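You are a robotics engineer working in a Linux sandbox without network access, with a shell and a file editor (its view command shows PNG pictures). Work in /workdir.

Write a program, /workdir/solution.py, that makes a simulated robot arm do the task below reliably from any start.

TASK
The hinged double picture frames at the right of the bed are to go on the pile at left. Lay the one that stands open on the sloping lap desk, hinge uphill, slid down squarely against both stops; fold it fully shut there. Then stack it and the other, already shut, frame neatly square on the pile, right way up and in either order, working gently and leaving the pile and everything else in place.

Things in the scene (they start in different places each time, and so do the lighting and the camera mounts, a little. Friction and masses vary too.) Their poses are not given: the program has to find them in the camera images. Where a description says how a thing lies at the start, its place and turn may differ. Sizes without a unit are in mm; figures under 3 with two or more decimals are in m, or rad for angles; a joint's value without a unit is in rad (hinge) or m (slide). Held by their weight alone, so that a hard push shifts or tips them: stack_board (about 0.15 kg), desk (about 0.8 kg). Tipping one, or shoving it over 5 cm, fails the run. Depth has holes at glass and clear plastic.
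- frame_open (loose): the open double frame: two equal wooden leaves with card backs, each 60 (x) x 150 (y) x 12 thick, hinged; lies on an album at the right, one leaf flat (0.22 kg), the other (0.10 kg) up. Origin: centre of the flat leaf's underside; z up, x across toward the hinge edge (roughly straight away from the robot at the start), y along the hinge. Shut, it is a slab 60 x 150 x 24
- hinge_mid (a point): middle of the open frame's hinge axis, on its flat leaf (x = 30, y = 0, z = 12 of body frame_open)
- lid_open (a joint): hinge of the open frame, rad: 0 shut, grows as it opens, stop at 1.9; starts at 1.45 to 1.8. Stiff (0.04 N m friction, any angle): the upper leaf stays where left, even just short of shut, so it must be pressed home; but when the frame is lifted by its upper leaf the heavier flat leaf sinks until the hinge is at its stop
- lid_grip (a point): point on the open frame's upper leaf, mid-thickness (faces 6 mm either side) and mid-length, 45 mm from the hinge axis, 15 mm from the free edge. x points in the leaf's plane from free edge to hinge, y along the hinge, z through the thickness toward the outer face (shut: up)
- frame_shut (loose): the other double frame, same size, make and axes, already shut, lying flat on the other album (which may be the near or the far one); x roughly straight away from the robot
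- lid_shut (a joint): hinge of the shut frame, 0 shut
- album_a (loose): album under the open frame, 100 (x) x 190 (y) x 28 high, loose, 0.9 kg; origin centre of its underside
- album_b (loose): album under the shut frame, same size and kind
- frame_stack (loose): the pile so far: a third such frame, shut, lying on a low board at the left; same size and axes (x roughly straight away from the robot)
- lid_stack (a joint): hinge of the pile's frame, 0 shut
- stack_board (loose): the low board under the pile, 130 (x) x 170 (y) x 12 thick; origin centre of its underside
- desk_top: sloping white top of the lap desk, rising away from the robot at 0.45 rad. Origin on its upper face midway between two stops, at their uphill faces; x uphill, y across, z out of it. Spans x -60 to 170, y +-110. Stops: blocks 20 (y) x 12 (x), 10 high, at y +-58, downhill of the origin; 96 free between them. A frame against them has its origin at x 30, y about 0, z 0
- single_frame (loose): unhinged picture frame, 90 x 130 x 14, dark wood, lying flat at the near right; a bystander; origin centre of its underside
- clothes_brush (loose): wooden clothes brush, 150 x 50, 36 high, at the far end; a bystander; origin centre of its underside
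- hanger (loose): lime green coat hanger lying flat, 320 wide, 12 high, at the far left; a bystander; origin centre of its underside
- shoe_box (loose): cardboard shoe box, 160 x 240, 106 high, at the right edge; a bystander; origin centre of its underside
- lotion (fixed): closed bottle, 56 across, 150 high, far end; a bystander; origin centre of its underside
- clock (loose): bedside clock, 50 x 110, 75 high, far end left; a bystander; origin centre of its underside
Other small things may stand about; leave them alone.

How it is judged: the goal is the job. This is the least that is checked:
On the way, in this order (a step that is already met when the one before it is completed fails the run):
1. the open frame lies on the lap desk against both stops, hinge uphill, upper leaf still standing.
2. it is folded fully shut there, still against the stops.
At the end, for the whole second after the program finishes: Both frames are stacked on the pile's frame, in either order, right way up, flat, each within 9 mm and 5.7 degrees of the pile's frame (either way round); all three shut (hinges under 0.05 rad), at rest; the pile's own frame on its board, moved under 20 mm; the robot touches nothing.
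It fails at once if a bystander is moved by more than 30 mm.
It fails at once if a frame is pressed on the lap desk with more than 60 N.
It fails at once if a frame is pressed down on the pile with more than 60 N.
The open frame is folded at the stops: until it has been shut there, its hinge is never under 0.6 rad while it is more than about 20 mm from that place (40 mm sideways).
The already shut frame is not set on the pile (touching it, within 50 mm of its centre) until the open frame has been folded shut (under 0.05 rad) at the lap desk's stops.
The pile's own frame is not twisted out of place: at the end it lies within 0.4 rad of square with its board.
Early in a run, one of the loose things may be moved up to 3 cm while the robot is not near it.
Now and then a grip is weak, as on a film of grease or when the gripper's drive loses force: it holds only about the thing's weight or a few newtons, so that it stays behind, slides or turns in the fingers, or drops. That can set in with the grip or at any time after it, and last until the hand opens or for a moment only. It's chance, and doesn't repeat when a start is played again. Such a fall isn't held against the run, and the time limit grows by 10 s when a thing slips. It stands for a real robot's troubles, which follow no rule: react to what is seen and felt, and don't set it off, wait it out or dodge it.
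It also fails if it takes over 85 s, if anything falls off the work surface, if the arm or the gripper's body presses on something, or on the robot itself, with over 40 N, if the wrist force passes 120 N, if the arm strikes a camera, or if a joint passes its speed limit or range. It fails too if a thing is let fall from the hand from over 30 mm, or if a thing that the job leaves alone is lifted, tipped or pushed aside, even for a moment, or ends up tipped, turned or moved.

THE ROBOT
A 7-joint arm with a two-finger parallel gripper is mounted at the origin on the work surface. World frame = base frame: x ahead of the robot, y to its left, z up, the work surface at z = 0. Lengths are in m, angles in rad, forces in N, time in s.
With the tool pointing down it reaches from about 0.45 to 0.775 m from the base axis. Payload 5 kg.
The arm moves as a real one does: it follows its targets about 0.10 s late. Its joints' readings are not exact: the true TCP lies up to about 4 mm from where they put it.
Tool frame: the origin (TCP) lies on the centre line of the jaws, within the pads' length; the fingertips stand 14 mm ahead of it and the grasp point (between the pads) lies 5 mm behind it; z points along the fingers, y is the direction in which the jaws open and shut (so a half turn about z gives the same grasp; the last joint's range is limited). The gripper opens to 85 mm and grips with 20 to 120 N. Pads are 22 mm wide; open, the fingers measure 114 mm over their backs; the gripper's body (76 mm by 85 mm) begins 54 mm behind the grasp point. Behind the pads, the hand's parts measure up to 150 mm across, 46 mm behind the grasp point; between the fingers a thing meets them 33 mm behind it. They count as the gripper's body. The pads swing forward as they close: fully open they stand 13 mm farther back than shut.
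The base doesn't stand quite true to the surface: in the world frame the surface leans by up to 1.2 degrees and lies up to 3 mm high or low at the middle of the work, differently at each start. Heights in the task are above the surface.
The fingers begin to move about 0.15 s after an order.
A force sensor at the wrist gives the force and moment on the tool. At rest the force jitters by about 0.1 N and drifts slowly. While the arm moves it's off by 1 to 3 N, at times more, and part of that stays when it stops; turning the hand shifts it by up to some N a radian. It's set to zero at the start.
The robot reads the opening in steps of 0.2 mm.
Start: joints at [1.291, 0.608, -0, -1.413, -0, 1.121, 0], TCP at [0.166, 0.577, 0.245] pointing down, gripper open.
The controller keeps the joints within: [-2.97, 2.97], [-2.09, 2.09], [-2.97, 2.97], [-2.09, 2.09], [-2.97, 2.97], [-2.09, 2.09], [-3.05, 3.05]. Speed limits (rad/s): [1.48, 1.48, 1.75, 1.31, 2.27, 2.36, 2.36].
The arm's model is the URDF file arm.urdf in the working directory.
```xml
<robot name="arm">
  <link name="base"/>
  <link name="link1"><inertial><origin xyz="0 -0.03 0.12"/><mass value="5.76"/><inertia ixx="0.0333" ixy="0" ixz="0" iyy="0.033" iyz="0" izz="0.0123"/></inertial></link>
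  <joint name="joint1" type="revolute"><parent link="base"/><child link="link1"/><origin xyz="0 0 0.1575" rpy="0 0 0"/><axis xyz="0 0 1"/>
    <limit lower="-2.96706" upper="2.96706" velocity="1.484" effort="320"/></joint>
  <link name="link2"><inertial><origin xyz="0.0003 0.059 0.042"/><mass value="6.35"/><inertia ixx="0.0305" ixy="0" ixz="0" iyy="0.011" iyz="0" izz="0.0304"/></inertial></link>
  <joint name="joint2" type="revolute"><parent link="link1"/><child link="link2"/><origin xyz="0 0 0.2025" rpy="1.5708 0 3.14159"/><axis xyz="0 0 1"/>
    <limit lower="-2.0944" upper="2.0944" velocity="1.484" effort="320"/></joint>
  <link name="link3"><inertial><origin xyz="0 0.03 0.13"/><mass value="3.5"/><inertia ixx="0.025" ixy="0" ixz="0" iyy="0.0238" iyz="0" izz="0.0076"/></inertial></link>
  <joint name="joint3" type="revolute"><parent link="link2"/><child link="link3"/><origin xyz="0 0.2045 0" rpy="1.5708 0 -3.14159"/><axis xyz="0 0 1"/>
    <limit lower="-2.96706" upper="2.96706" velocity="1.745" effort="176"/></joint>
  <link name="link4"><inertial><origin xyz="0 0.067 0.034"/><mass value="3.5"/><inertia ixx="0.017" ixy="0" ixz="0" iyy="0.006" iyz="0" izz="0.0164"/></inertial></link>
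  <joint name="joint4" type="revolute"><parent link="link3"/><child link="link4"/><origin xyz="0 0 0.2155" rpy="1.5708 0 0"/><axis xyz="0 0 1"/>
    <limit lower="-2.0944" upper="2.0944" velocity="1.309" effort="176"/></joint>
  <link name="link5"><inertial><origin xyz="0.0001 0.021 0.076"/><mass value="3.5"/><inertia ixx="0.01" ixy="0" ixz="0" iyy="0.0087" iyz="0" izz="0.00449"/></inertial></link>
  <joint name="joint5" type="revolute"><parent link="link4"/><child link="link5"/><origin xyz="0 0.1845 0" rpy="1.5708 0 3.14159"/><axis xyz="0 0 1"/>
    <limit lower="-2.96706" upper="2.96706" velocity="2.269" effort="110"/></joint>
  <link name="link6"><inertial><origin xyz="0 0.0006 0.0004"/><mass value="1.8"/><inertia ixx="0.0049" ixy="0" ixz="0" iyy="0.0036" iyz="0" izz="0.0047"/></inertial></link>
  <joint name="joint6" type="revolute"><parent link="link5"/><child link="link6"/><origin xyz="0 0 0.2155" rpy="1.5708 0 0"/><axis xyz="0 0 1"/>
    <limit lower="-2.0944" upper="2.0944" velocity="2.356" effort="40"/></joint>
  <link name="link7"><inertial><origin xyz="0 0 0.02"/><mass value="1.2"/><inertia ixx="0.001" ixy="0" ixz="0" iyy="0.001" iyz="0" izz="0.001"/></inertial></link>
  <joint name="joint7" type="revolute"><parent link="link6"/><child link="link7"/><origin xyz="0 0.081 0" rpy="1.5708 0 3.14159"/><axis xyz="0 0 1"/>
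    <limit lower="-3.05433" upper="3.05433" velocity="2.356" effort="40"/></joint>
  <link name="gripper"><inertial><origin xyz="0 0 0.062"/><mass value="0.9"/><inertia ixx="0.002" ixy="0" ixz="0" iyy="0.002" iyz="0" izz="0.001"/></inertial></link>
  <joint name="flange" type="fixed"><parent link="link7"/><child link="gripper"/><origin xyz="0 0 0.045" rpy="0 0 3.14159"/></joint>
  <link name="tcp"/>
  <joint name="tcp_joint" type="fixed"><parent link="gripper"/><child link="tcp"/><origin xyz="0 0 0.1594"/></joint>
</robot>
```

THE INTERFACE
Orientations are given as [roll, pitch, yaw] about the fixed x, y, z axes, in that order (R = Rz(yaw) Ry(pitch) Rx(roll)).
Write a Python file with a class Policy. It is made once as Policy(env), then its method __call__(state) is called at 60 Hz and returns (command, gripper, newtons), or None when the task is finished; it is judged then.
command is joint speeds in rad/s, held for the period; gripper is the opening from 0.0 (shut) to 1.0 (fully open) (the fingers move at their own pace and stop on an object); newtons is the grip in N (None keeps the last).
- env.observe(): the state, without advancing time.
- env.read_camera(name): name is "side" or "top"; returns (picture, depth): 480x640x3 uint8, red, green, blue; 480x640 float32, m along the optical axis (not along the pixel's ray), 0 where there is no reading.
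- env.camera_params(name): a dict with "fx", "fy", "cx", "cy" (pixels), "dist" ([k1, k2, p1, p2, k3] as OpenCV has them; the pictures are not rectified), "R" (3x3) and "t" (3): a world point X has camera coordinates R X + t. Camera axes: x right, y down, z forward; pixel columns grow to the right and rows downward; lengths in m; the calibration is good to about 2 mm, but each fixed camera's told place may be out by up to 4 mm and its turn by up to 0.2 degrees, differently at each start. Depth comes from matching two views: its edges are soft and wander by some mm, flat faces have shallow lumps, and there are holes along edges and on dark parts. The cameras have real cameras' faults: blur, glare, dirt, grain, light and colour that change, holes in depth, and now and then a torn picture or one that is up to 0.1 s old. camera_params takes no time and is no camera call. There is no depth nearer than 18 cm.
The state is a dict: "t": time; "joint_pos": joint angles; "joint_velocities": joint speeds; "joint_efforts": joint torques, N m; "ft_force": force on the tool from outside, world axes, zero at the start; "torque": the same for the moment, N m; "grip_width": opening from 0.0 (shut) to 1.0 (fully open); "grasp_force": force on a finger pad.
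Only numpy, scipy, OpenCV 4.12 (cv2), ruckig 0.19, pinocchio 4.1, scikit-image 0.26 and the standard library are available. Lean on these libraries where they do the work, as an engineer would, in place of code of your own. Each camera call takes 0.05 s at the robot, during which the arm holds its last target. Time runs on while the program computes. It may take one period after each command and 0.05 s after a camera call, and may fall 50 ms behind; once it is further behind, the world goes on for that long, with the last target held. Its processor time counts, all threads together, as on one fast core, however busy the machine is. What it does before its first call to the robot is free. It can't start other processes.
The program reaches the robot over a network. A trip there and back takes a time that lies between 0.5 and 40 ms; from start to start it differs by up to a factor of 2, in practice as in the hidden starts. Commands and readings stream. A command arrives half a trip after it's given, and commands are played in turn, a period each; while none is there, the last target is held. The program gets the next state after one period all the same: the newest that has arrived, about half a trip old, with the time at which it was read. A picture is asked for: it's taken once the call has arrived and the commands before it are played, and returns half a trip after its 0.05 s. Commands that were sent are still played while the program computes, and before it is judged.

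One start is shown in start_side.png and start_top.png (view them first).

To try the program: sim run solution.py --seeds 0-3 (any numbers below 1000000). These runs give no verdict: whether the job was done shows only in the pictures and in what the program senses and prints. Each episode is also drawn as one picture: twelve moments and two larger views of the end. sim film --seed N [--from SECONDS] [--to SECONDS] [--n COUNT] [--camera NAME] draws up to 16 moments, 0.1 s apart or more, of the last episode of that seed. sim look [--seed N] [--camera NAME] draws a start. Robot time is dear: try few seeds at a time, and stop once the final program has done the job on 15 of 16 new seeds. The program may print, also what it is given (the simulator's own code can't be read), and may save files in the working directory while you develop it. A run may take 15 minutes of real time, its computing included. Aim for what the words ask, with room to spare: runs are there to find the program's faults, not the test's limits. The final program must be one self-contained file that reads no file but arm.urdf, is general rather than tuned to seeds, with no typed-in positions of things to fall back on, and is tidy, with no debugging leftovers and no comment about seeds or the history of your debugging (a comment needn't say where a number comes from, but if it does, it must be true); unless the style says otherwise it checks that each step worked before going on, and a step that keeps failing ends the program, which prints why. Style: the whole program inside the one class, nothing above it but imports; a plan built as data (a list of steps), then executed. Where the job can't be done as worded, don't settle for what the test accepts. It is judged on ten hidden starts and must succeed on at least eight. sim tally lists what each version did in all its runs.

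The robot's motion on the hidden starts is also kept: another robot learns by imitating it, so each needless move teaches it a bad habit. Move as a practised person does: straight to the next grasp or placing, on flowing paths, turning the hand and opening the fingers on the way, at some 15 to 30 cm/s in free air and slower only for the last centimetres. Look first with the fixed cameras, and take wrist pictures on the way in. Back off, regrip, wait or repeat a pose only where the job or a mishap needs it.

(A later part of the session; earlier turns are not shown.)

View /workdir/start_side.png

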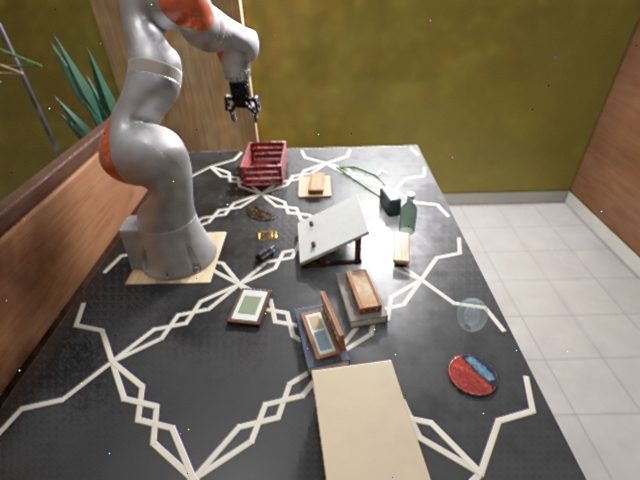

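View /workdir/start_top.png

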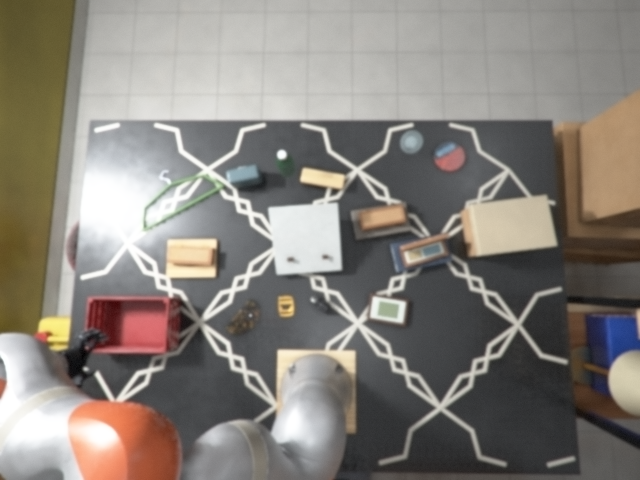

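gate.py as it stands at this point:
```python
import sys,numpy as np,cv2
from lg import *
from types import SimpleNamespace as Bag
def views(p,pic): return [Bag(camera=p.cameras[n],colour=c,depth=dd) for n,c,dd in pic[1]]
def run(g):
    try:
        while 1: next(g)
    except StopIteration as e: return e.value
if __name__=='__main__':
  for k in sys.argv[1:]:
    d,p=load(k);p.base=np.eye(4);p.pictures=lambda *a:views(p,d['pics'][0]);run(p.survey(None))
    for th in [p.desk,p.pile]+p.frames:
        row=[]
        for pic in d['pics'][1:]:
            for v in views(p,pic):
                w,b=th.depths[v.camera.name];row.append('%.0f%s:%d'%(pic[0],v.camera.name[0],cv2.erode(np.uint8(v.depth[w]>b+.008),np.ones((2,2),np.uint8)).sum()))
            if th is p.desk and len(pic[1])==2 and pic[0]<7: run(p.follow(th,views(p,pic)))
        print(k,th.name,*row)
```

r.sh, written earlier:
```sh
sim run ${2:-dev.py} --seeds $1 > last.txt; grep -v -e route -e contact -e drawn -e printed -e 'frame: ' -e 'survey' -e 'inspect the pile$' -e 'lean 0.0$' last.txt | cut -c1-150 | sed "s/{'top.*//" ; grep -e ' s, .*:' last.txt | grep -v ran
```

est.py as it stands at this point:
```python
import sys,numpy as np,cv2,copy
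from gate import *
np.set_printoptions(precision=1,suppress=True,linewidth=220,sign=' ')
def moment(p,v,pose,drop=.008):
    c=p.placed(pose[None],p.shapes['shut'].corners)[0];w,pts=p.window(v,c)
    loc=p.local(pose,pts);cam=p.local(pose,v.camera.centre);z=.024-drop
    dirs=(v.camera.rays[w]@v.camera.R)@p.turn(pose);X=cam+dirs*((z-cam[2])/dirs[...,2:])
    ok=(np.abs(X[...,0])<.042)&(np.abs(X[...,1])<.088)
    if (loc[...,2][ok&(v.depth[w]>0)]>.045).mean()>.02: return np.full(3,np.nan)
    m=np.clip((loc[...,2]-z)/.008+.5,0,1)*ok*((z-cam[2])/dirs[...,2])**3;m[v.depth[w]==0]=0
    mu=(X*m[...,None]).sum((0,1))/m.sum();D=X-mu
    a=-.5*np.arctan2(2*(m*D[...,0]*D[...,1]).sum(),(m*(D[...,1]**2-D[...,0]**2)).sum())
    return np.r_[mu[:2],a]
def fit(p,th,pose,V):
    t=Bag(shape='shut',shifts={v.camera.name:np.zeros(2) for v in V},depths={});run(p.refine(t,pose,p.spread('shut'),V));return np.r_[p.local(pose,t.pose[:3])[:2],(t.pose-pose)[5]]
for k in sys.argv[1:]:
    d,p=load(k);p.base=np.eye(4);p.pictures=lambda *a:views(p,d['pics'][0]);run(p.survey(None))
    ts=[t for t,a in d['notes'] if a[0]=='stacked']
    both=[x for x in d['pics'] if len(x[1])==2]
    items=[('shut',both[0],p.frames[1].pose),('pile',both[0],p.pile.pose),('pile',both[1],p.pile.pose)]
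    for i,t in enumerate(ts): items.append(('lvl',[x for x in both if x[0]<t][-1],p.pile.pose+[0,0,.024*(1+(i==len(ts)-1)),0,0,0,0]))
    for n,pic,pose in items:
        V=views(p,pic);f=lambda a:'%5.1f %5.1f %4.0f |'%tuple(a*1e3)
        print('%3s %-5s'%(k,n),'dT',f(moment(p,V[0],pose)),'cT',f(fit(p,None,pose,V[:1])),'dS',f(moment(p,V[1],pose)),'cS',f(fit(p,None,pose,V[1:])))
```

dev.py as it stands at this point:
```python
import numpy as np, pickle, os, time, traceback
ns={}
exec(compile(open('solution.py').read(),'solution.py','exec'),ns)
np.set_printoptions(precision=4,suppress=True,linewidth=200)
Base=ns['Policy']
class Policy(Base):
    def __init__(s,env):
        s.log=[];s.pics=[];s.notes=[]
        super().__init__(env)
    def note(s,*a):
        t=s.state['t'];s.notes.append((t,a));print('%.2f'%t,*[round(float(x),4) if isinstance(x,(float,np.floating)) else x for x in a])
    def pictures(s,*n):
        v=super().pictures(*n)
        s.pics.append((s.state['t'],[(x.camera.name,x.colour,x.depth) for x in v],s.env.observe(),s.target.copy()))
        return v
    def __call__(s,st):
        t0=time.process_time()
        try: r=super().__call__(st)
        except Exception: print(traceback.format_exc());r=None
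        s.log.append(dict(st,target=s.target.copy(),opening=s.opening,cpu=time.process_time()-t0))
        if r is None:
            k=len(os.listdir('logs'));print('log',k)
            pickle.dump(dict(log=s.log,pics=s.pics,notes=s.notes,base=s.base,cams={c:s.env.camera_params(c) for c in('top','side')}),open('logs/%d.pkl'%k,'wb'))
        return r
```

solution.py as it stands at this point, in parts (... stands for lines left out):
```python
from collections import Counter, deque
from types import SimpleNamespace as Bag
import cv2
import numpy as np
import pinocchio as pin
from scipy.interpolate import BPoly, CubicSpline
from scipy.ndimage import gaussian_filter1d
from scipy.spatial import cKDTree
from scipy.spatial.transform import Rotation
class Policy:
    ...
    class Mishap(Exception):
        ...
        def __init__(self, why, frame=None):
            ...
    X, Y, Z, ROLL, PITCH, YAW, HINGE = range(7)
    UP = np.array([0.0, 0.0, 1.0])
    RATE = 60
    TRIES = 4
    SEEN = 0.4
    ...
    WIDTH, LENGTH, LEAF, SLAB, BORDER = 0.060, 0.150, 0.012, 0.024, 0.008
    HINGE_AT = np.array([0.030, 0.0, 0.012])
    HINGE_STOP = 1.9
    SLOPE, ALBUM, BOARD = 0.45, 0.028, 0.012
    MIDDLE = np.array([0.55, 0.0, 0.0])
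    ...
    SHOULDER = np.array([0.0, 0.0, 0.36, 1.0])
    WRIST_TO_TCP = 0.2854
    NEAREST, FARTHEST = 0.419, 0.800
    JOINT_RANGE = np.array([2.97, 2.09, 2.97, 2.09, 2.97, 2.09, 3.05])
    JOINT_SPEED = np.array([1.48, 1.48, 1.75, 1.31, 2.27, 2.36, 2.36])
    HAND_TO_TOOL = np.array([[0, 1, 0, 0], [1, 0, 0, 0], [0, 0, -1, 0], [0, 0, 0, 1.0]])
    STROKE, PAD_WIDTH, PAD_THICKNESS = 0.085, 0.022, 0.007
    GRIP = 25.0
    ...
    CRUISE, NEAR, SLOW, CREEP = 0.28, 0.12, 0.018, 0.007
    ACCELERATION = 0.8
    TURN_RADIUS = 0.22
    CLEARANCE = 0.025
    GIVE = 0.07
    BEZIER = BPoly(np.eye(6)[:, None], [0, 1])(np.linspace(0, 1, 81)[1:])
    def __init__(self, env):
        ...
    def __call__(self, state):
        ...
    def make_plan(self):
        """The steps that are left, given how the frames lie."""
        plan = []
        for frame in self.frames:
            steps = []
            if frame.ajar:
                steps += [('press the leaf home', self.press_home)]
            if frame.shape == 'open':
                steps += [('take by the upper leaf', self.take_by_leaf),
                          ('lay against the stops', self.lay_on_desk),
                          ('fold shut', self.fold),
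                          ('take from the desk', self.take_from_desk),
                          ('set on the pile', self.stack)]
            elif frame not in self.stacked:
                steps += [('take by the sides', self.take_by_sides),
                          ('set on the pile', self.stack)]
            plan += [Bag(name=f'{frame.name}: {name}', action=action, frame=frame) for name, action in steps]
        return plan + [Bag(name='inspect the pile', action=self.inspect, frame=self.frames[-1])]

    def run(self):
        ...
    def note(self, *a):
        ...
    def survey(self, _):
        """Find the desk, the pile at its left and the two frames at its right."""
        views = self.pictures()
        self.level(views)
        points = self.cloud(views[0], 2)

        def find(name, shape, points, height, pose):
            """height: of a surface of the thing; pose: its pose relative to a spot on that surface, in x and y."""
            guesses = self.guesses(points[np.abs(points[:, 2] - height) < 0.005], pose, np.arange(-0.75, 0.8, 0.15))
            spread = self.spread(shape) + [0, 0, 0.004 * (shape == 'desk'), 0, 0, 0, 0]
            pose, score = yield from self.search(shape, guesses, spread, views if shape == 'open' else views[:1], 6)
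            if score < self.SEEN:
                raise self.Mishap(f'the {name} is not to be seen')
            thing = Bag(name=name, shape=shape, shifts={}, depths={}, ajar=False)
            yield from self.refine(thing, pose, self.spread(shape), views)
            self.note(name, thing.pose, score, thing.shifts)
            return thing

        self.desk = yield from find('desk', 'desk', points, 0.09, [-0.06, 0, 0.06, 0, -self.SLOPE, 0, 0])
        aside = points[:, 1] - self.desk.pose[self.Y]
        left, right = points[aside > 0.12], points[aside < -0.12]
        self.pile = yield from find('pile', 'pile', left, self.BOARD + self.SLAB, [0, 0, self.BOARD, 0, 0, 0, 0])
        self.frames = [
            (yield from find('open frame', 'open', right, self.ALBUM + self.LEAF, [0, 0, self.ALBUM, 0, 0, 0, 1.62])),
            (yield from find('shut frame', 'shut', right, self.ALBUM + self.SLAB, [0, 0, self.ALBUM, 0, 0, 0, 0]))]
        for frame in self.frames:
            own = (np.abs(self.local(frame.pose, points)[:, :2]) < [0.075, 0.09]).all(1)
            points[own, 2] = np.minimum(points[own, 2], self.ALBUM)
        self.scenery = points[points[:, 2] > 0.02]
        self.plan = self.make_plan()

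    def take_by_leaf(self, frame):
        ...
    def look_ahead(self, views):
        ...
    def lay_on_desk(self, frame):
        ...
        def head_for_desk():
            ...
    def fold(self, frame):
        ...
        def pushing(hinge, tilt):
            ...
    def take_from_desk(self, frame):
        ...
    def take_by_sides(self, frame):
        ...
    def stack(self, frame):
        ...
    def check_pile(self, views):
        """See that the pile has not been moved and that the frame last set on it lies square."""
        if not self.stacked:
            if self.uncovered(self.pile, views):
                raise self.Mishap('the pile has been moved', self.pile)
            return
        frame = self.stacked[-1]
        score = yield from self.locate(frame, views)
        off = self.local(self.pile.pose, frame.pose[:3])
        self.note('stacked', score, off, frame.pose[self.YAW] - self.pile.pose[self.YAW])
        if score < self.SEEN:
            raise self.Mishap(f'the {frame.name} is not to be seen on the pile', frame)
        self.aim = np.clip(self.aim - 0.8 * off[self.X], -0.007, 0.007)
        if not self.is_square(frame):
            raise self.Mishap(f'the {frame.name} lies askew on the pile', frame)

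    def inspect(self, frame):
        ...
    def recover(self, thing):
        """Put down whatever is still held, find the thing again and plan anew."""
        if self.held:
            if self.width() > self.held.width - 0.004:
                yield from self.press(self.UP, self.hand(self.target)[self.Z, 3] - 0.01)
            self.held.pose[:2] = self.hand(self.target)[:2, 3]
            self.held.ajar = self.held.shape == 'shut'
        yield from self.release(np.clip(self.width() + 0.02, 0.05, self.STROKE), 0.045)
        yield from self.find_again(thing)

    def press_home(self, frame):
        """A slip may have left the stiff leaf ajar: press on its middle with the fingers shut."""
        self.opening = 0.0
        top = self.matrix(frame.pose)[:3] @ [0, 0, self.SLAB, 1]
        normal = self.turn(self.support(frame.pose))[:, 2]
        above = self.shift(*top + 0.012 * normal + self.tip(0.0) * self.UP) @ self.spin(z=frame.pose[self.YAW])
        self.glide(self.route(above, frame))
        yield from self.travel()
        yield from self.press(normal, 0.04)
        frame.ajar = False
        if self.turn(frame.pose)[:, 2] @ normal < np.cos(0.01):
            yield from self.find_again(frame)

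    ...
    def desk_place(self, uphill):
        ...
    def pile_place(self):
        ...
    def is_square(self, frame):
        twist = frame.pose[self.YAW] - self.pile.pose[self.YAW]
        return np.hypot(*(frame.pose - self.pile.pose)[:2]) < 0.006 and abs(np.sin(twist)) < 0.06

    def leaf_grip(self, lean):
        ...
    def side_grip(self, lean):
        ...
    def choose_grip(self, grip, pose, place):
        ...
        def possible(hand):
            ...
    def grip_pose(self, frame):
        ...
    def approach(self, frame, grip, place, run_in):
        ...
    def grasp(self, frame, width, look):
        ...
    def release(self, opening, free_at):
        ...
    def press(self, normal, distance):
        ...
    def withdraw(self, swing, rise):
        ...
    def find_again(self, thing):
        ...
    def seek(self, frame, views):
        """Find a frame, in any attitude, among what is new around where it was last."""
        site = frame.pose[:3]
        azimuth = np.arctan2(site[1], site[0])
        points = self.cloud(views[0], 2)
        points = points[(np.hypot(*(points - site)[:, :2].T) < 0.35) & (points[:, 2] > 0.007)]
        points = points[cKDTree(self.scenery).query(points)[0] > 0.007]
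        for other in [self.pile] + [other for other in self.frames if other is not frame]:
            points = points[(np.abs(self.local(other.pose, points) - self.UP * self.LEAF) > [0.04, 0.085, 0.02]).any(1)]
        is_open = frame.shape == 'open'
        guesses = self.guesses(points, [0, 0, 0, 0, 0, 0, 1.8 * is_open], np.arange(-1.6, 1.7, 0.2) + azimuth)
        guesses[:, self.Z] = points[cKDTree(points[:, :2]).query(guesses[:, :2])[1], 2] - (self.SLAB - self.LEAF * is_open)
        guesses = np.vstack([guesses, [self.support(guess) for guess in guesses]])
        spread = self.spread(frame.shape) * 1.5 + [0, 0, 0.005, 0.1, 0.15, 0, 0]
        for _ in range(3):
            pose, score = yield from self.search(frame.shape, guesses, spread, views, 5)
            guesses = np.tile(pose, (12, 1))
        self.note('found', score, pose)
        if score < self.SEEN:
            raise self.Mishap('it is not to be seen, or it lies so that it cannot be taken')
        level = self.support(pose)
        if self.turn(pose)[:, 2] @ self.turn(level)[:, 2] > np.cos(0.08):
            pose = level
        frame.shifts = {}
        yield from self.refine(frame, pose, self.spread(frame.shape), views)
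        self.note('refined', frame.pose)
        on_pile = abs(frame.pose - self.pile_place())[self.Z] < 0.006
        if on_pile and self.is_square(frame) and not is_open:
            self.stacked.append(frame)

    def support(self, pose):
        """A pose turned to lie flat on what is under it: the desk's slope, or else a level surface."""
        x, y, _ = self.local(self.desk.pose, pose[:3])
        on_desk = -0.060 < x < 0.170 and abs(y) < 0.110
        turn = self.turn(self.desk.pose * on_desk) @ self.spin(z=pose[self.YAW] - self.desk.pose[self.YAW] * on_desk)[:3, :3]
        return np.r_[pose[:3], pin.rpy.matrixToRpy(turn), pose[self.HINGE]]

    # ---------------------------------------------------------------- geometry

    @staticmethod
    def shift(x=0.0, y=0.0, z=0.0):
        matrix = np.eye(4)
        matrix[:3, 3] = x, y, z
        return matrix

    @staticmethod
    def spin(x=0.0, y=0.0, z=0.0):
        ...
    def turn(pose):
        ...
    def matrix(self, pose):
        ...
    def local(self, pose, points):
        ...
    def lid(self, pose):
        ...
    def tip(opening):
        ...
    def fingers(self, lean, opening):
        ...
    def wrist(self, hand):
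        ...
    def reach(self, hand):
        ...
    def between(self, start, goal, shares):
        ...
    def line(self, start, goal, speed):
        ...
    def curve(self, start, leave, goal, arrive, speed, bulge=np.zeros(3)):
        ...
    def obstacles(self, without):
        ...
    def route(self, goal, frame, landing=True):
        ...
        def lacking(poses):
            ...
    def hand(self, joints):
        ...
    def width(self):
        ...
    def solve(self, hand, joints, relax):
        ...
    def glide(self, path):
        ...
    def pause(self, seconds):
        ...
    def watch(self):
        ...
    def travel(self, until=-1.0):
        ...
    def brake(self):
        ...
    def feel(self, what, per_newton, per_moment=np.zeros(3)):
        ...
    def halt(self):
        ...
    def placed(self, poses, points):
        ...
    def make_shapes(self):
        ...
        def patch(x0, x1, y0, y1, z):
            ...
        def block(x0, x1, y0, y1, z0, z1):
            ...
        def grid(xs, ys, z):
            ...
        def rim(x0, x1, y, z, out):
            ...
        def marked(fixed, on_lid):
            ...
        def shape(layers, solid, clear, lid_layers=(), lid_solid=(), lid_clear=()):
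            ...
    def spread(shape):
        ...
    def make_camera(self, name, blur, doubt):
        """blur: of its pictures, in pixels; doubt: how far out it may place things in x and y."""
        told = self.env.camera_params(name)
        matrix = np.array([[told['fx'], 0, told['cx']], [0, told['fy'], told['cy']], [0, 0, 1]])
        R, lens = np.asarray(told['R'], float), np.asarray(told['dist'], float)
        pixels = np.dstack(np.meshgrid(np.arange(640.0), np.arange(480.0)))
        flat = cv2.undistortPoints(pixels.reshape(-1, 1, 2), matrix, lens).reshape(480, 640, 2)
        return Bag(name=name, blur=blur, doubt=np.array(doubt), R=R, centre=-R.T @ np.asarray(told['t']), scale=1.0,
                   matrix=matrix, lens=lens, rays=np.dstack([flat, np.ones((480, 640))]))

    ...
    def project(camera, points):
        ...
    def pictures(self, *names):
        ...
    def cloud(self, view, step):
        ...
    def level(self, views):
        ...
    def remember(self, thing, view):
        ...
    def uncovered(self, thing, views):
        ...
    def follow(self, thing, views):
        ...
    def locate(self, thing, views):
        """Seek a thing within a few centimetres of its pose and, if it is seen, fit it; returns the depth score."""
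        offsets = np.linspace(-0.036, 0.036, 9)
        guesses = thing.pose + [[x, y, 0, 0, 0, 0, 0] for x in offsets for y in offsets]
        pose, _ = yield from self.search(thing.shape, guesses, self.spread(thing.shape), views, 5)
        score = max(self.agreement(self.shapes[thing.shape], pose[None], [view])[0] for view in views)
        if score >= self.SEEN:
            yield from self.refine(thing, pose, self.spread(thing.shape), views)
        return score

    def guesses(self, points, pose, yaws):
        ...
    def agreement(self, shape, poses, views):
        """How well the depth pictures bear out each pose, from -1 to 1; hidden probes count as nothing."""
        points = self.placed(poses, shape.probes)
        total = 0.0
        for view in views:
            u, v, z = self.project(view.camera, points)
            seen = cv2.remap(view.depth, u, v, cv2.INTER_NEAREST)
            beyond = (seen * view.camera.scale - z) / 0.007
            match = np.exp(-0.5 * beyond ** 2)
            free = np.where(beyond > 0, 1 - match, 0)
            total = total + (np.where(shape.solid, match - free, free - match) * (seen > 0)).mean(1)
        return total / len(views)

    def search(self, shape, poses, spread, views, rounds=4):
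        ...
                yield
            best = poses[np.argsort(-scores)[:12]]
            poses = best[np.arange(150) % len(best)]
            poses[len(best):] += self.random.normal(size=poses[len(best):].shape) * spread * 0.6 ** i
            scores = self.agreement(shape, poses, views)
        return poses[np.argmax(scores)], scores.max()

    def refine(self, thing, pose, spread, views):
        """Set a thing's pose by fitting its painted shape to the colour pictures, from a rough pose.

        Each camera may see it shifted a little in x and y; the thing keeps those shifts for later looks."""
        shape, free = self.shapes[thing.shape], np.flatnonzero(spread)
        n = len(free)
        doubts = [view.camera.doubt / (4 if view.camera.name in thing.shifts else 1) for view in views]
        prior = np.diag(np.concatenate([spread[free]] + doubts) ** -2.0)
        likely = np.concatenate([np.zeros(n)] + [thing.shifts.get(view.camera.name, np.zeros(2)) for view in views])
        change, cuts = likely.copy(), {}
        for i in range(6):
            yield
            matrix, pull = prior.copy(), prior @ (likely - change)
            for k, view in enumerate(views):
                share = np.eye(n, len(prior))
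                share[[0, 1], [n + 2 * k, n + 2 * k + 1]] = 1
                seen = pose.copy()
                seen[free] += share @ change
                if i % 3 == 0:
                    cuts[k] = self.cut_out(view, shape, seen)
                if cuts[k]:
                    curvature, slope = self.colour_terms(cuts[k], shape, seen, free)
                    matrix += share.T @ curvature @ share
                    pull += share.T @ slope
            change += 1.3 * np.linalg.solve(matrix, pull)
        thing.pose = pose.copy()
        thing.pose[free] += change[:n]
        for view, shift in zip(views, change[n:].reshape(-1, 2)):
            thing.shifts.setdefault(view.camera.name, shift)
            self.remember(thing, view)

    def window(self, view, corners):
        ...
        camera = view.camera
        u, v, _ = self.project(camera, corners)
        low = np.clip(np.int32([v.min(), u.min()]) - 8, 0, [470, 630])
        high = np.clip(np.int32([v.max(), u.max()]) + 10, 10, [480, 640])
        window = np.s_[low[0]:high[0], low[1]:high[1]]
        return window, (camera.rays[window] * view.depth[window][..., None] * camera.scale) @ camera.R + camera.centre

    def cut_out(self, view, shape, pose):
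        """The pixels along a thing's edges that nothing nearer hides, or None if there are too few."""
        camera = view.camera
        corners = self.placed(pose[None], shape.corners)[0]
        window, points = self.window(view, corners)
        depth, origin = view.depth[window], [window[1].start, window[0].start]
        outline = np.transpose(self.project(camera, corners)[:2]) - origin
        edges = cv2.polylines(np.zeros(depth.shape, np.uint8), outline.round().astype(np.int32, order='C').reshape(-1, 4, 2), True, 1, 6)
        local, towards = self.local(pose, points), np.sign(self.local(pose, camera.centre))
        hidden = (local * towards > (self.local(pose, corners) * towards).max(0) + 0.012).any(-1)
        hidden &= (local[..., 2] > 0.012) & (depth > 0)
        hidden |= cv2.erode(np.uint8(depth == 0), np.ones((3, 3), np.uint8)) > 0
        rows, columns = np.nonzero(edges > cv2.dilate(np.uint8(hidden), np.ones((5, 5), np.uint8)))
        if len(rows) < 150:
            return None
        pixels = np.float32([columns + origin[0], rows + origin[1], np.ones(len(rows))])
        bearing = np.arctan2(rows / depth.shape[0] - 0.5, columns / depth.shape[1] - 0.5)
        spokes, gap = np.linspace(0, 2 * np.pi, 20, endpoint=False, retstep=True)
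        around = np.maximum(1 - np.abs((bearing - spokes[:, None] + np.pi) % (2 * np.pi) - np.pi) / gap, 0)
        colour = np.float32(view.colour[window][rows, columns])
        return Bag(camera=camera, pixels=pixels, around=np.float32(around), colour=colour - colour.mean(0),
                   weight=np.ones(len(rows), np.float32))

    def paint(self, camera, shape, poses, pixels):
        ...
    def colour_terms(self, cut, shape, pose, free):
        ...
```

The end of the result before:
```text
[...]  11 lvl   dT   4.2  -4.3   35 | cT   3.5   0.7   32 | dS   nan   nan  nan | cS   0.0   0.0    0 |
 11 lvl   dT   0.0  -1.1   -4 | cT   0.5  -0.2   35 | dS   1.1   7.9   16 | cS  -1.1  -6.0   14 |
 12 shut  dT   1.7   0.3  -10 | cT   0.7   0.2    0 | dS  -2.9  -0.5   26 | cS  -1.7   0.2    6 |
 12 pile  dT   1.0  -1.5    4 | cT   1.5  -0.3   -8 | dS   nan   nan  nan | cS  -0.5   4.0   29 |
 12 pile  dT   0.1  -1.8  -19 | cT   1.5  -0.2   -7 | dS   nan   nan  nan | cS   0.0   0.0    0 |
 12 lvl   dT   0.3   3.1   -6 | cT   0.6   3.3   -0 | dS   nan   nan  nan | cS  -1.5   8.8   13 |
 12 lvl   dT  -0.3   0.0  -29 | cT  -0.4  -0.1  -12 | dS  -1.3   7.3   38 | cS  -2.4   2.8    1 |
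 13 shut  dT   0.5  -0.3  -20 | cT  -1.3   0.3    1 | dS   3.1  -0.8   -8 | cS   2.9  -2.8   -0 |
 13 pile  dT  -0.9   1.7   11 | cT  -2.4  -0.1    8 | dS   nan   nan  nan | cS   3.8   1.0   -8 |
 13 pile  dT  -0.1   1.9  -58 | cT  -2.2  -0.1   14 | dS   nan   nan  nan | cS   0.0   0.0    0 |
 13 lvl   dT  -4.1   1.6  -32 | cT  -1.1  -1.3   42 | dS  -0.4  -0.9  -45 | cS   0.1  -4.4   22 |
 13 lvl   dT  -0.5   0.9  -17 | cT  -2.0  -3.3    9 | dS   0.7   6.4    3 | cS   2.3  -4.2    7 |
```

```bash
cd /workdir; python3 - <<'E'
s=open('solution.py').read()
def rep(a,b):
    global s
    assert a in s,a
    s=s.replace(a,b)
rep("cuts[k] = self.cut_out(view, shape, seen)","cuts[k] = self.cut_out(view, shape, seen, beneath)")
rep("def cut_out(self, view, shape, pose):","def cut_out(self, view, shape, pose, beneath):")
rep('''"""The pixels along a thing's edges that nothing nearer hides, or None if there are too few."""''','''"""The pixels along a thing's edges that nothing nearer hides, or None if there are too few.

        Its surroundings are modelled as sectors of free colour, overlaid with the frames beneath it."""''')
rep("        colour = np.float32(view.colour[window]","""        for lower in beneath:
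            seen = lower.pose + np.r_[lower.shifts[camera.name], np.zeros(5)]
            cover, rest = self.paint(camera, self.shapes['shut'], seen[None], pixels)
            around = np.vstack([around * rest, cover[0]])
        colour = np.float32(view.colour[window]""")
rep("        n = len(free)\n","        beneath = [self.pile] + self.stacked[:self.stacked.index(thing)] if thing in self.stacked else []\n        n = len(free)\n")
rep("""        doubts = [view.camera.doubt / (4 if view.camera.name in thing.shifts else 1) for view in views]
""","""        doubts = [view.camera.doubt / (4 if view.camera.name in thing.shifts else 1) for view in views]
""")
rep("thing.shifts.get(view.camera.name, np.zeros(2))","thing.shifts.get(view.camera.name, view.camera.shift)")
rep("matrix=matrix, lens=lens,","shift=np.zeros(2), matrix=matrix, lens=lens,")
rep("""        self.desk = yield from find('desk', 'desk', points, 0.09, [-0.06, 0, 0.06, 0, -self.SLOPE, 0, 0])
""","""        self.desk = yield from find('desk', 'desk', points, 0.09, [-0.06, 0, 0.06, 0, -self.SLOPE, 0, 0])
""")
l="        self.pile = yield from find('pile', 'pile', left, self.BOARD + self.SLAB, [0, 0, self.BOARD, 0, 0, 0, 0])\n"
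rep(l,"")
rep("        for frame in self.frames:\n            own =","""        for camera in self.cameras.values():
            camera.shift = np.mean([frame.shifts[camera.name] for frame in self.frames], axis=0)
"""+l+"        for frame in self.frames:\n            own =")
open('solution.py','w').write(s)
E
cat > est.py <<'E'
import sys,numpy as np,cv2,copy
from gate import *
np.set_printoptions(precision=1,suppress=True,linewidth=220,sign=' ')
def fit(p,th,pose,V,search):
    th.pose=pose.copy();th.shifts=dict(p.pile.shifts)
    if search==1: run(p.locate(th,V))
    elif search==2: th.pose=run(p.search('shut',pose[None],p.spread('shut'),V,6))[0]
    else: run(p.refine(th,pose,p.spread('shut'),V))
    return np.r_[p.local(pose,th.pose[:3])[:2],(th.pose-pose)[5]]
f=lambda a:'%5.1f %5.1f %4.0f |'%tuple(a*1e3)
for k in sys.argv[1:]:
    d,p=load(k);p.base=np.eye(4);p.pictures=lambda *a:views(p,d['pics'][0]);run(p.survey(None))
    old=[a[1] for t,a in d['notes'] if a[0]=='pile'][-1];print(k,'pile change',(p.pile.pose-old)[[0,1,5]]*1e3,[x*1e3 for x in p.pile.shifts.values()])
    ts=[t for t,a in d['notes'] if a[0]=='stacked']
    both=[x for x in d['pics'] if len(x[1])==2]
    for i,t in enumerate(ts):
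        last=i==len(ts)-1;b=[x for x in both if x[0]<t];th=p.frames[last];th.shape='shut';p.stacked=p.frames[:1+last]
        V=[views(p,b[-1])[0],views(p,b[-1 if last else -2])[1]];pose=p.pile.pose+[0,0,.024*(1+last),0,0,0,0]
        print('   dT',f(fit(p,th,pose,V[:1],2)),'cT',f(fit(p,th,pose,V[:1],0)),'cS',f(fit(p,th,pose,V[1:],0)),'loc',f(fit(p,th,pose,V,1)),'both',f(fit(p,th,pose,V,0)))
E
python3 est.py 4 5 6 7 8 9 10 11 12 13
```

```text
4 pile change [-0.1  0.2 -0.3] [array([-0.2,  0.8]), array([-0.2, -2.3])]
   dT   3.9  -3.1  -10 | cT   3.2  -1.5    3 | cS   0.3  10.3   63 | loc   2.6  -0.6    4 | both   2.6  -0.5    4 |
   dT   2.8   2.5  -17 | cT   2.8   2.1   22 | cS   2.0   1.8  -11 | loc   2.5   2.1   13 | both   2.4   2.1   13 |
5 pile change [-0.4 -0.3  1.7] [array([-0.8,  1.8]), array([ 1.4, -5.8])]
   dT  -2.2  -0.1   63 | cT  -1.8  -2.1   16 | cS  -2.1  10.8   13 | loc  -2.0  -0.7   19 | both  -2.0  -0.7   17 |
   dT   0.2   0.3  -27 | cT  -0.5   5.0   16 | cS   0.1   3.9   -2 | loc  -0.1   4.7    8 | both  -0.1   4.9    7 |
6 pile change [ 0.0 -0.1  0.5] [array([ 3.0, -0.1]), array([-4.7,  1.8])]
   dT   0.4  -4.2   11 | cT   0.1  -2.0  -16 | cS   0.0  -4.3  -25 | loc  -0.0  -2.2  -16 | both   0.0  -2.1  -17 |
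   dT   1.9  -4.5  -33 | cT  -0.0  -2.1  -11 | cS   1.1  -4.3   14 | loc   0.8  -2.7   -4 | both   0.8  -2.7   -3 |
7 pile change [ 0.3 -0.1  6.6] [array([-0.2,  1.6]), array([-0.1, -4.3])]
   dT  -3.5   0.4  -60 | cT   1.5   2.0   -3 | cS   1.3 -13.4  -26 | loc   1.1   1.3   -8 | both   1.4   1.5  -10 |
   dT   0.2   3.8  -56 | cT   0.0   3.0  -37 | cS  -1.0  -0.5    5 | loc  -0.3   2.0  -13 | both  -0.4   1.9   -9 |
8 pile change [ 0.2 -0.1 -0.5] [array([-0.3, -0.9]), array([-0.5,  8.3])]
   dT  -2.7  -4.2    2 | cT  -0.8  -0.9    8 | cS  -4.8  -3.8   -2 | loc  -2.0  -0.8    3 | both  -1.9  -0.8    3 |
   dT   0.8  -1.4   -5 | cT   2.0   1.6   13 | cS   1.1   5.0   11 | loc   1.6   3.1   13 | both   1.6   3.0   13 |
9 pile change [ 0.0 -0.2  2.3] [array([ 0.7,  1.2]), array([-1.0, -4.4])]
   dT  -2.6  -0.5  -11 | cT  -4.5  -0.5    4 | cS   0.1  19.0  -28 | loc  -4.8   0.7   12 | both  -4.5   0.6    7 |
   dT   0.7  -2.1   23 | cT   0.1   4.8   23 | cS   1.8  -1.1  -28 | loc   0.5   3.3   24 | both   0.4   3.6   21 |
10 pile change [-2.3 -0.1  0.6] [array([ 1.6,  2.6]), array([ -3.2, -11.7])]
   dT   2.3   0.0  -16 | cT   3.5  -1.1    4 | cS   2.7  13.6   -8 | loc   2.6  -0.2    1 | both   2.7   0.0    1 |
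   dT   1.3   1.4   17 | cT   4.4   0.3    7 | cS   1.3  -0.9   -6 | loc   2.6  -0.2   -2 | both   2.6  -0.2   -2 |
11 pile change [-0.0 -0.3  0.1] [array([ 1.7,  2.2]), array([-2.0, -3.9])]
   dT  -2.1  -1.7  -21 | cT  -9.4  -3.1   54 | cS  -1.6  20.5  -41 | loc  -8.6   0.5   59 | both  -2.2  11.7  -48 |
   dT   4.0  -6.5   16 | cT   5.7   1.0   52 | cS   3.3  18.9    6 | loc   4.2   3.2   36 | both   4.2   3.9   34 |
   dT   3.4  -4.3  -39 | cT  -0.0  -1.4   40 | cS   1.1  -2.5   -2 | loc   1.1  -2.4   16 | both   0.7  -2.2   20 |
12 pile change [-0.2 -0.1 -0.1] [array([ 1.6, -0.0]), array([-1.9,  4.4])]
   dT  -0.3   5.1  -39 | cT   0.1   3.3    1 | cS  -4.0  15.5    3 | loc   0.2   4.1   -0 | both  -0.3   3.4    0 |
   dT  -1.5  -0.6  -44 | cT  -2.2   0.2    2 | cS  -0.3  -1.2    3 | loc  -1.5  -0.1    1 | both  -1.5  -0.1    1 |
13 pile change [ 0.2  0.0  0.4] [array([-2.6,  0.3]), array([ 3.6,  0.2])]
   dT  -3.5  -1.9   -9 | cT   2.2  -0.3   36 | cS  -2.1  14.4  -13 | loc  -1.2  -1.1   23 | both  -0.3  -0.3   22 |
   dT  -0.8  -4.2   -7 | cT   1.4  -2.0    5 | cS  -1.3  -5.2    7 | loc   0.0  -3.2    3 | both   0.0  -3.2    2 |
```

```bash
cd /workdir; python3 - <<'E'
s=open('solution.py').read()
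def rep(a,b):
    global s
    assert a in s,a
    s=s.replace(a,b)
def cut(a,b,new):
    global s
    i=s.index(a);j=s.index(b,i);s=s[:i]+new+s[j:]
rep("""            yield from self.refine(thing, pose, self.spread(thing.shape), views)
        return score
""","""            yield from self.refine(thing, pose, views)
        return score
""")
rep("yield from self.refine(thing, pose, self.spread(shape), views)","yield from self.refine(thing, pose, views)")
rep("def refine(self, thing, pose, spread, views):","def refine(self, thing, pose, views):")
rep("""        shape, free = self.shapes[thing.shape], np.flatnonzero(spread)
""","""        shape, spread = self.shapes[thing.shape], self.spread(thing.shape)
        free = np.flatnonzero(spread)
""")
rep("""        thing.pose = pose.copy()
        thing.pose[free] += change[:n]
""","""        thing.pose = pose.copy()
        thing.pose[free] += change[:n]
        if beneath:
            # On the pile, shadows and the frames below offer false edges: there colour is no surer than depth.
            thing.pose = (thing.pose + pose) / 2
""")
rep("""        points = self.placed(poses, shape.probes)
        total = 0.0
        for view in views:
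            u, v, z = self.project(view.camera, points)
""","""        points = self.placed(poses, shape.probes)
        total = 0.0
        for view in views:
            u, v, z = self.project(view.camera, points + [*view.camera.shift, 0])
""")
rep("self.aim - 0.8 * off[self.X], -0.007, 0.007","self.aim - 0.4 * off[self.X], -0.005, 0.005")
rep("< 0.006 and abs(np.sin(twist)) < 0.06","< 0.007 and abs(np.sin(twist)) < 0.07")
rep("""        yield from self.release(np.clip(self.width() + 0.02, 0.05, self.STROKE), 0.045)
""","""        self.opening, self.held = np.clip(self.width() + 0.02, 0.05, self.STROKE), None
        yield from self.pause(0.4)
""")
cut("        is_open = frame.shape == 'open'\n        guesses","    # ---------------------------------------------------------------- geometry",'''        is_open = frame.shape == 'open'
        guesses = self.guesses(points, [0, 0, 0, 0, 0, 0, 1.75 * is_open], np.arange(-1.6, 1.7, 0.2) + azimuth)
        tops = points[cKDTree(points[:, :2]).query(guesses[:, :2])[1], self.Z]
        guesses[:, self.Z] = tops - (self.LEAF if is_open else self.SLAB)
        spread = 1.5 * self.spread(frame.shape) + [0, 0, 0.004, 0, 0, 0, 0]
        pose, _ = yield from self.search(frame.shape, self.resting(guesses), spread, views, 6)
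        pose, score = yield from self.search(frame.shape, self.resting(pose[None]), self.spread(frame.shape) / 2, views)
        self.note('flat', score, pose)
        guesses = np.vstack([guesses, pose])
        for _ in range(3):
            tilted, better = yield from self.search(frame.shape, guesses, spread + [0, 0, 0, 0.1, 0.2, 0, 0], views, 5)
            guesses = tilted[None]
        self.note('tilted', better, tilted)
        if better > score + 0.12:
            pose, score = tilted, better
        if score < self.SEEN:
            raise self.Mishap('it is not to be seen, or it lies so that it cannot be taken')
        frame.shifts = {}
        yield from self.refine(frame, pose, views)
        self.note('refined', frame.pose)
        if not is_open and self.is_square(frame) and np.abs(frame.pose - self.pile_place())[2:5].max() < 0.004:
            self.stacked.append(frame)

    def resting(self, poses):
        """The poses laid flat on what may be under them: the desk's slope, or the nearest level a frame can lie at."""
        poses = poses.copy()
        levels = np.array([0, self.BOARD, self.ALBUM, self.ALBUM + self.SLAB, self.pile_place()[self.Z]])
        x, y, z = self.local(self.desk.pose, poses[:, :3]).T
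        on_desk = (x > -0.060) & (x < 0.170) & (np.abs(y) < 0.110)
        level = levels[np.argmin(np.abs(poses[:, self.Z, None] - levels), axis=1)]
        poses[:, self.Z] = np.where(on_desk, poses[:, self.Z] - z / np.cos(self.SLOPE), level)
        under = np.outer(on_desk, self.desk.pose)
        spins = Rotation.from_euler('z', (poses - under)[:, self.YAW, None])
        poses[:, 3:6] = (Rotation.from_euler('xyz', under[:, 3:6]) * spins).as_euler('xyz')
        return poses

''')
rep("self.turn(self.support(frame.pose))[:, 2]","self.turn(self.resting(frame.pose[None])[0])[:, 2]")
rep("np.abs(frame.pose - self.pile_place())[2:5].max() < 0.004","np.allclose(frame.pose[2:5], self.pile_place()[2:5])")
open('solution.py','w').write(s)
s=open('dev.py').read()
rep("        super().__init__(env)\n","        super().__init__(env)\n        s.inj=eval(open('inject.txt').read());s.n=0;s.was=None;s.t0=0\n")
rep("        s.log.append","""        if s.held is not None and s.was is None: s.n+=1;s.t0=st['t'];s.w0=s.held.width
        s.was=s.held
        if r is not None and s.n in s.inj:
            a,dur,gap=s.inj[s.n]
            if a<=st['t']-s.t0<a+dur:
                if not hasattr(s,'said%d'%s.n): setattr(s,'said%d'%s.n,1);s.note('INJECT',s.hand(st['joint_pos'])[:3,3])
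                r=(r[0],(s.w0+gap)/.085,r[2])
        s.log.append""")
open('dev.py','w').write(s)
E
echo '{1:(0.0,0.6,.004),3:(0.0,0.6,.004),5:(0.0,0.6,.004)}' > inject.txt; bash r.sh 14-15
```

```text
seed 14: stopped at 50.69 s: the force at the wrist passed 120 N (50.69 s, 0.28 s of it while the program computed)
  peaks (forces smoothed over 0.04 s; joint_speed as a share of its limit): {'wrist_N': 147.63, 'joint_speed': 0.7}
    0.33 desk [ 0.4513  0.0983  0.0542  0.     -0.45    0.1172  0.    ] 0.9605 
    0.46 open frame [ 0.5246 -0.2417  0.028   0.      0.      0.3532  1.719 ] 0.634 
    0.59 shut frame [ 0.3424 -0.3424  0.028   0.      0.     -0.1902  0.    ] 0.9423 
    0.72 pile [0.5206 0.4588 0.012  0.     0.     0.0913 0.    ] 0.9013 
    5.40 look desk 0.8895 [20.8526 -5.806   0.      0.      0.     -7.88    0.    ]
    5.58 width 0.0116 27.6196
    5.58 INJECT [ 0.5634 -0.2274  0.0771]
    9.08 flat 0.7167 [ 0.5239 -0.2423  0.028   0.      0.      0.3703  1.7872]
    9.18 tilted 0.7914 [ 0.5239 -0.2428  0.0259 -0.007   0.0428  0.3767  1.7073]
    9.28 refined [ 0.524  -0.2389  0.028   0.      0.      0.3509  1.7342]
    12.40 width 0.0116 28.1473
    15.40 touched 0.0054
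    16.58 slid 0.0121
    18.83 pressed 0.0003 0.2992 [-0.0011 -0.0001  0.0017]
    18.83 lean 0.44
    20.92 width 0.0591 28.3813
    20.92 INJECT [0.4922 0.0984 0.0869]
    24.35 flat 0.4088 [ 0.4998  0.0943  0.0657 -0.0017 -0.45    0.0861  0.    ]
    24.45 tilted 0.8368 [ 0.4904  0.0931  0.0773  0.0079 -0.039   0.1216  0.    ]
    24.55 refined [ 0.4909  0.0929  0.0773  0.0079 -0.039   0.1136  0.    ]
    30.62 flat 0.8347 [ 0.5025  0.0894  0.0678 -0.0307 -0.449   0.1599  0.    ]
    30.72 tilted 0.8466 [ 0.501   0.0901  0.0662 -0.0118 -0.4294  0.1583  0.    ]
    30.82 refined [ 0.4997  0.0915  0.0678 -0.0307 -0.449   0.1269  0.    ]
    30.82 lean 0.42
    33.65 width 0.0591 28.3548
    37.62 touched [-0.0001 -0.     -0.0003]
    42.67 stacked 0.7779 [-0.0017 -0.0036  0.024 ] -0.0106
    42.77 width 0.0593 26.5462
    42.77 INJECT [ 0.3424 -0.3424  0.0424]
    46.30 flat 0.854 [ 0.346  -0.3467  0.028   0.      0.     -0.164   0.    ]
    46.40 tilted 0.9094 [ 0.3445 -0.3473  0.0257  0.0254  0.0408 -0.1824  0.    ]
    46.50 refined [ 0.3464 -0.3455  0.028   0.      0.     -0.1905  0.    ]
seed 15: stopped at 48.67 s: the force at the wrist passed 120 N (48.67 s, 0.05 s of it while the program computed)
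  peaks (forces smoothed over 0.04 s; joint_speed as a share of its limit): {'wrist_N': 140.26, 'joint_speed': 0.7}
    0.33 desk [ 0.4265 -0.0227  0.055   0.     -0.45    0.1234  0.    ] 0.9505 
    0.46 open frame [ 0.3423 -0.3805  0.028   0.      0.     -0.2642  1.558 ] 0.7695 
    0.59 shut frame [ 0.5061 -0.4214  0.028   0.      0.     -0.4747  0.    ] 0.8738 
    0.72 pile [0.5487 0.3071 0.012  0.     0.     0.3096 0.    ] 0.8858 
    4.88 look open frame 0.8428 [  2.9387  -0.9332   0.       0.       0.      -8.2108 -52.0945]
    5.94 look desk 0.9179 [19.8402 16.3012  0.      0.      0.     -1.2302  0.    ]
    6.11 width 0.0116 27.7184
    6.11 INJECT [ 0.3765 -0.3897  0.0785]
    9.42 flat 0.765 [ 0.34   -0.3799  0.028   0.      0.     -0.2555  1.682 ]
    9.52 tilted 0.8081 [ 0.3392 -0.3819  0.0254 -0.0023 -0.0343 -0.2413  1.7187]
    9.62 refined [ 0.3432 -0.3805  0.028   0.      0.     -0.2627  1.5819]
    12.61 width 0.0116 28.0644
    15.93 touched 0.0054
    17.30 slid 0.014
    19.88 pressed -0.0016 0.4192 [-0.0028 -0.0004  0.0008]
    19.88 lean -0.56
    22.06 width 0.0591 28.5715
    22.06 INJECT [ 0.4662 -0.0086  0.0858]
    25.35 flat 0.7008 [ 0.4747 -0.0063  0.0682  0.006  -0.45    0.1273  0.    ]
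    25.45 tilted 0.707 [ 0.474  -0.0068  0.068  -0.0048 -0.3726  0.1325  0.    ]
    25.55 refined [ 0.4742 -0.0051  0.0682  0.006  -0.45    0.1164  0.    ]
    28.60 lean -0.54
    31.35 width 0.0591 28.4475
    35.28 touched [-0.0001 -0.0001 -0.0019]
    40.07 stacked 0.8478 [0.0002 0.0032 0.024 ] -0.0086
    40.15 width 0.0591 28.0682
    40.15 INJECT [ 0.5061 -0.4215  0.0424]
    43.94 flat 0.9082 [ 0.508  -0.4236  0.028   0.      0.     -0.5008  0.    ]
    44.04 tilted 0.9082 [ 0.508  -0.4236  0.028   0.      0.     -0.5008  0.    ]
    44.14 refined [ 0.5072 -0.4222  0.028   0.      0.     -0.4738  0.    ]
2 run
    6.5 s, open frame: lay against the stops: the frame slipped from the fingers
    21.8 s, open frame: set on the pile: the frame slipped from the fingers
    43.6 s, shut frame: set on the pile: the frame slipped from the fingers
    50.6 s, shut frame: take by the sides: the hand met something on its way
    7.0 s, open frame: lay against the stops: the frame slipped from the fingers
    22.9 s, open frame: set on the pile: the frame slipped from the fingers
    41.0 s, shut frame: set on the pile: the frame slipped from the fingers
    48.6 s, shut frame: take by the sides: the hand met something on its way
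```

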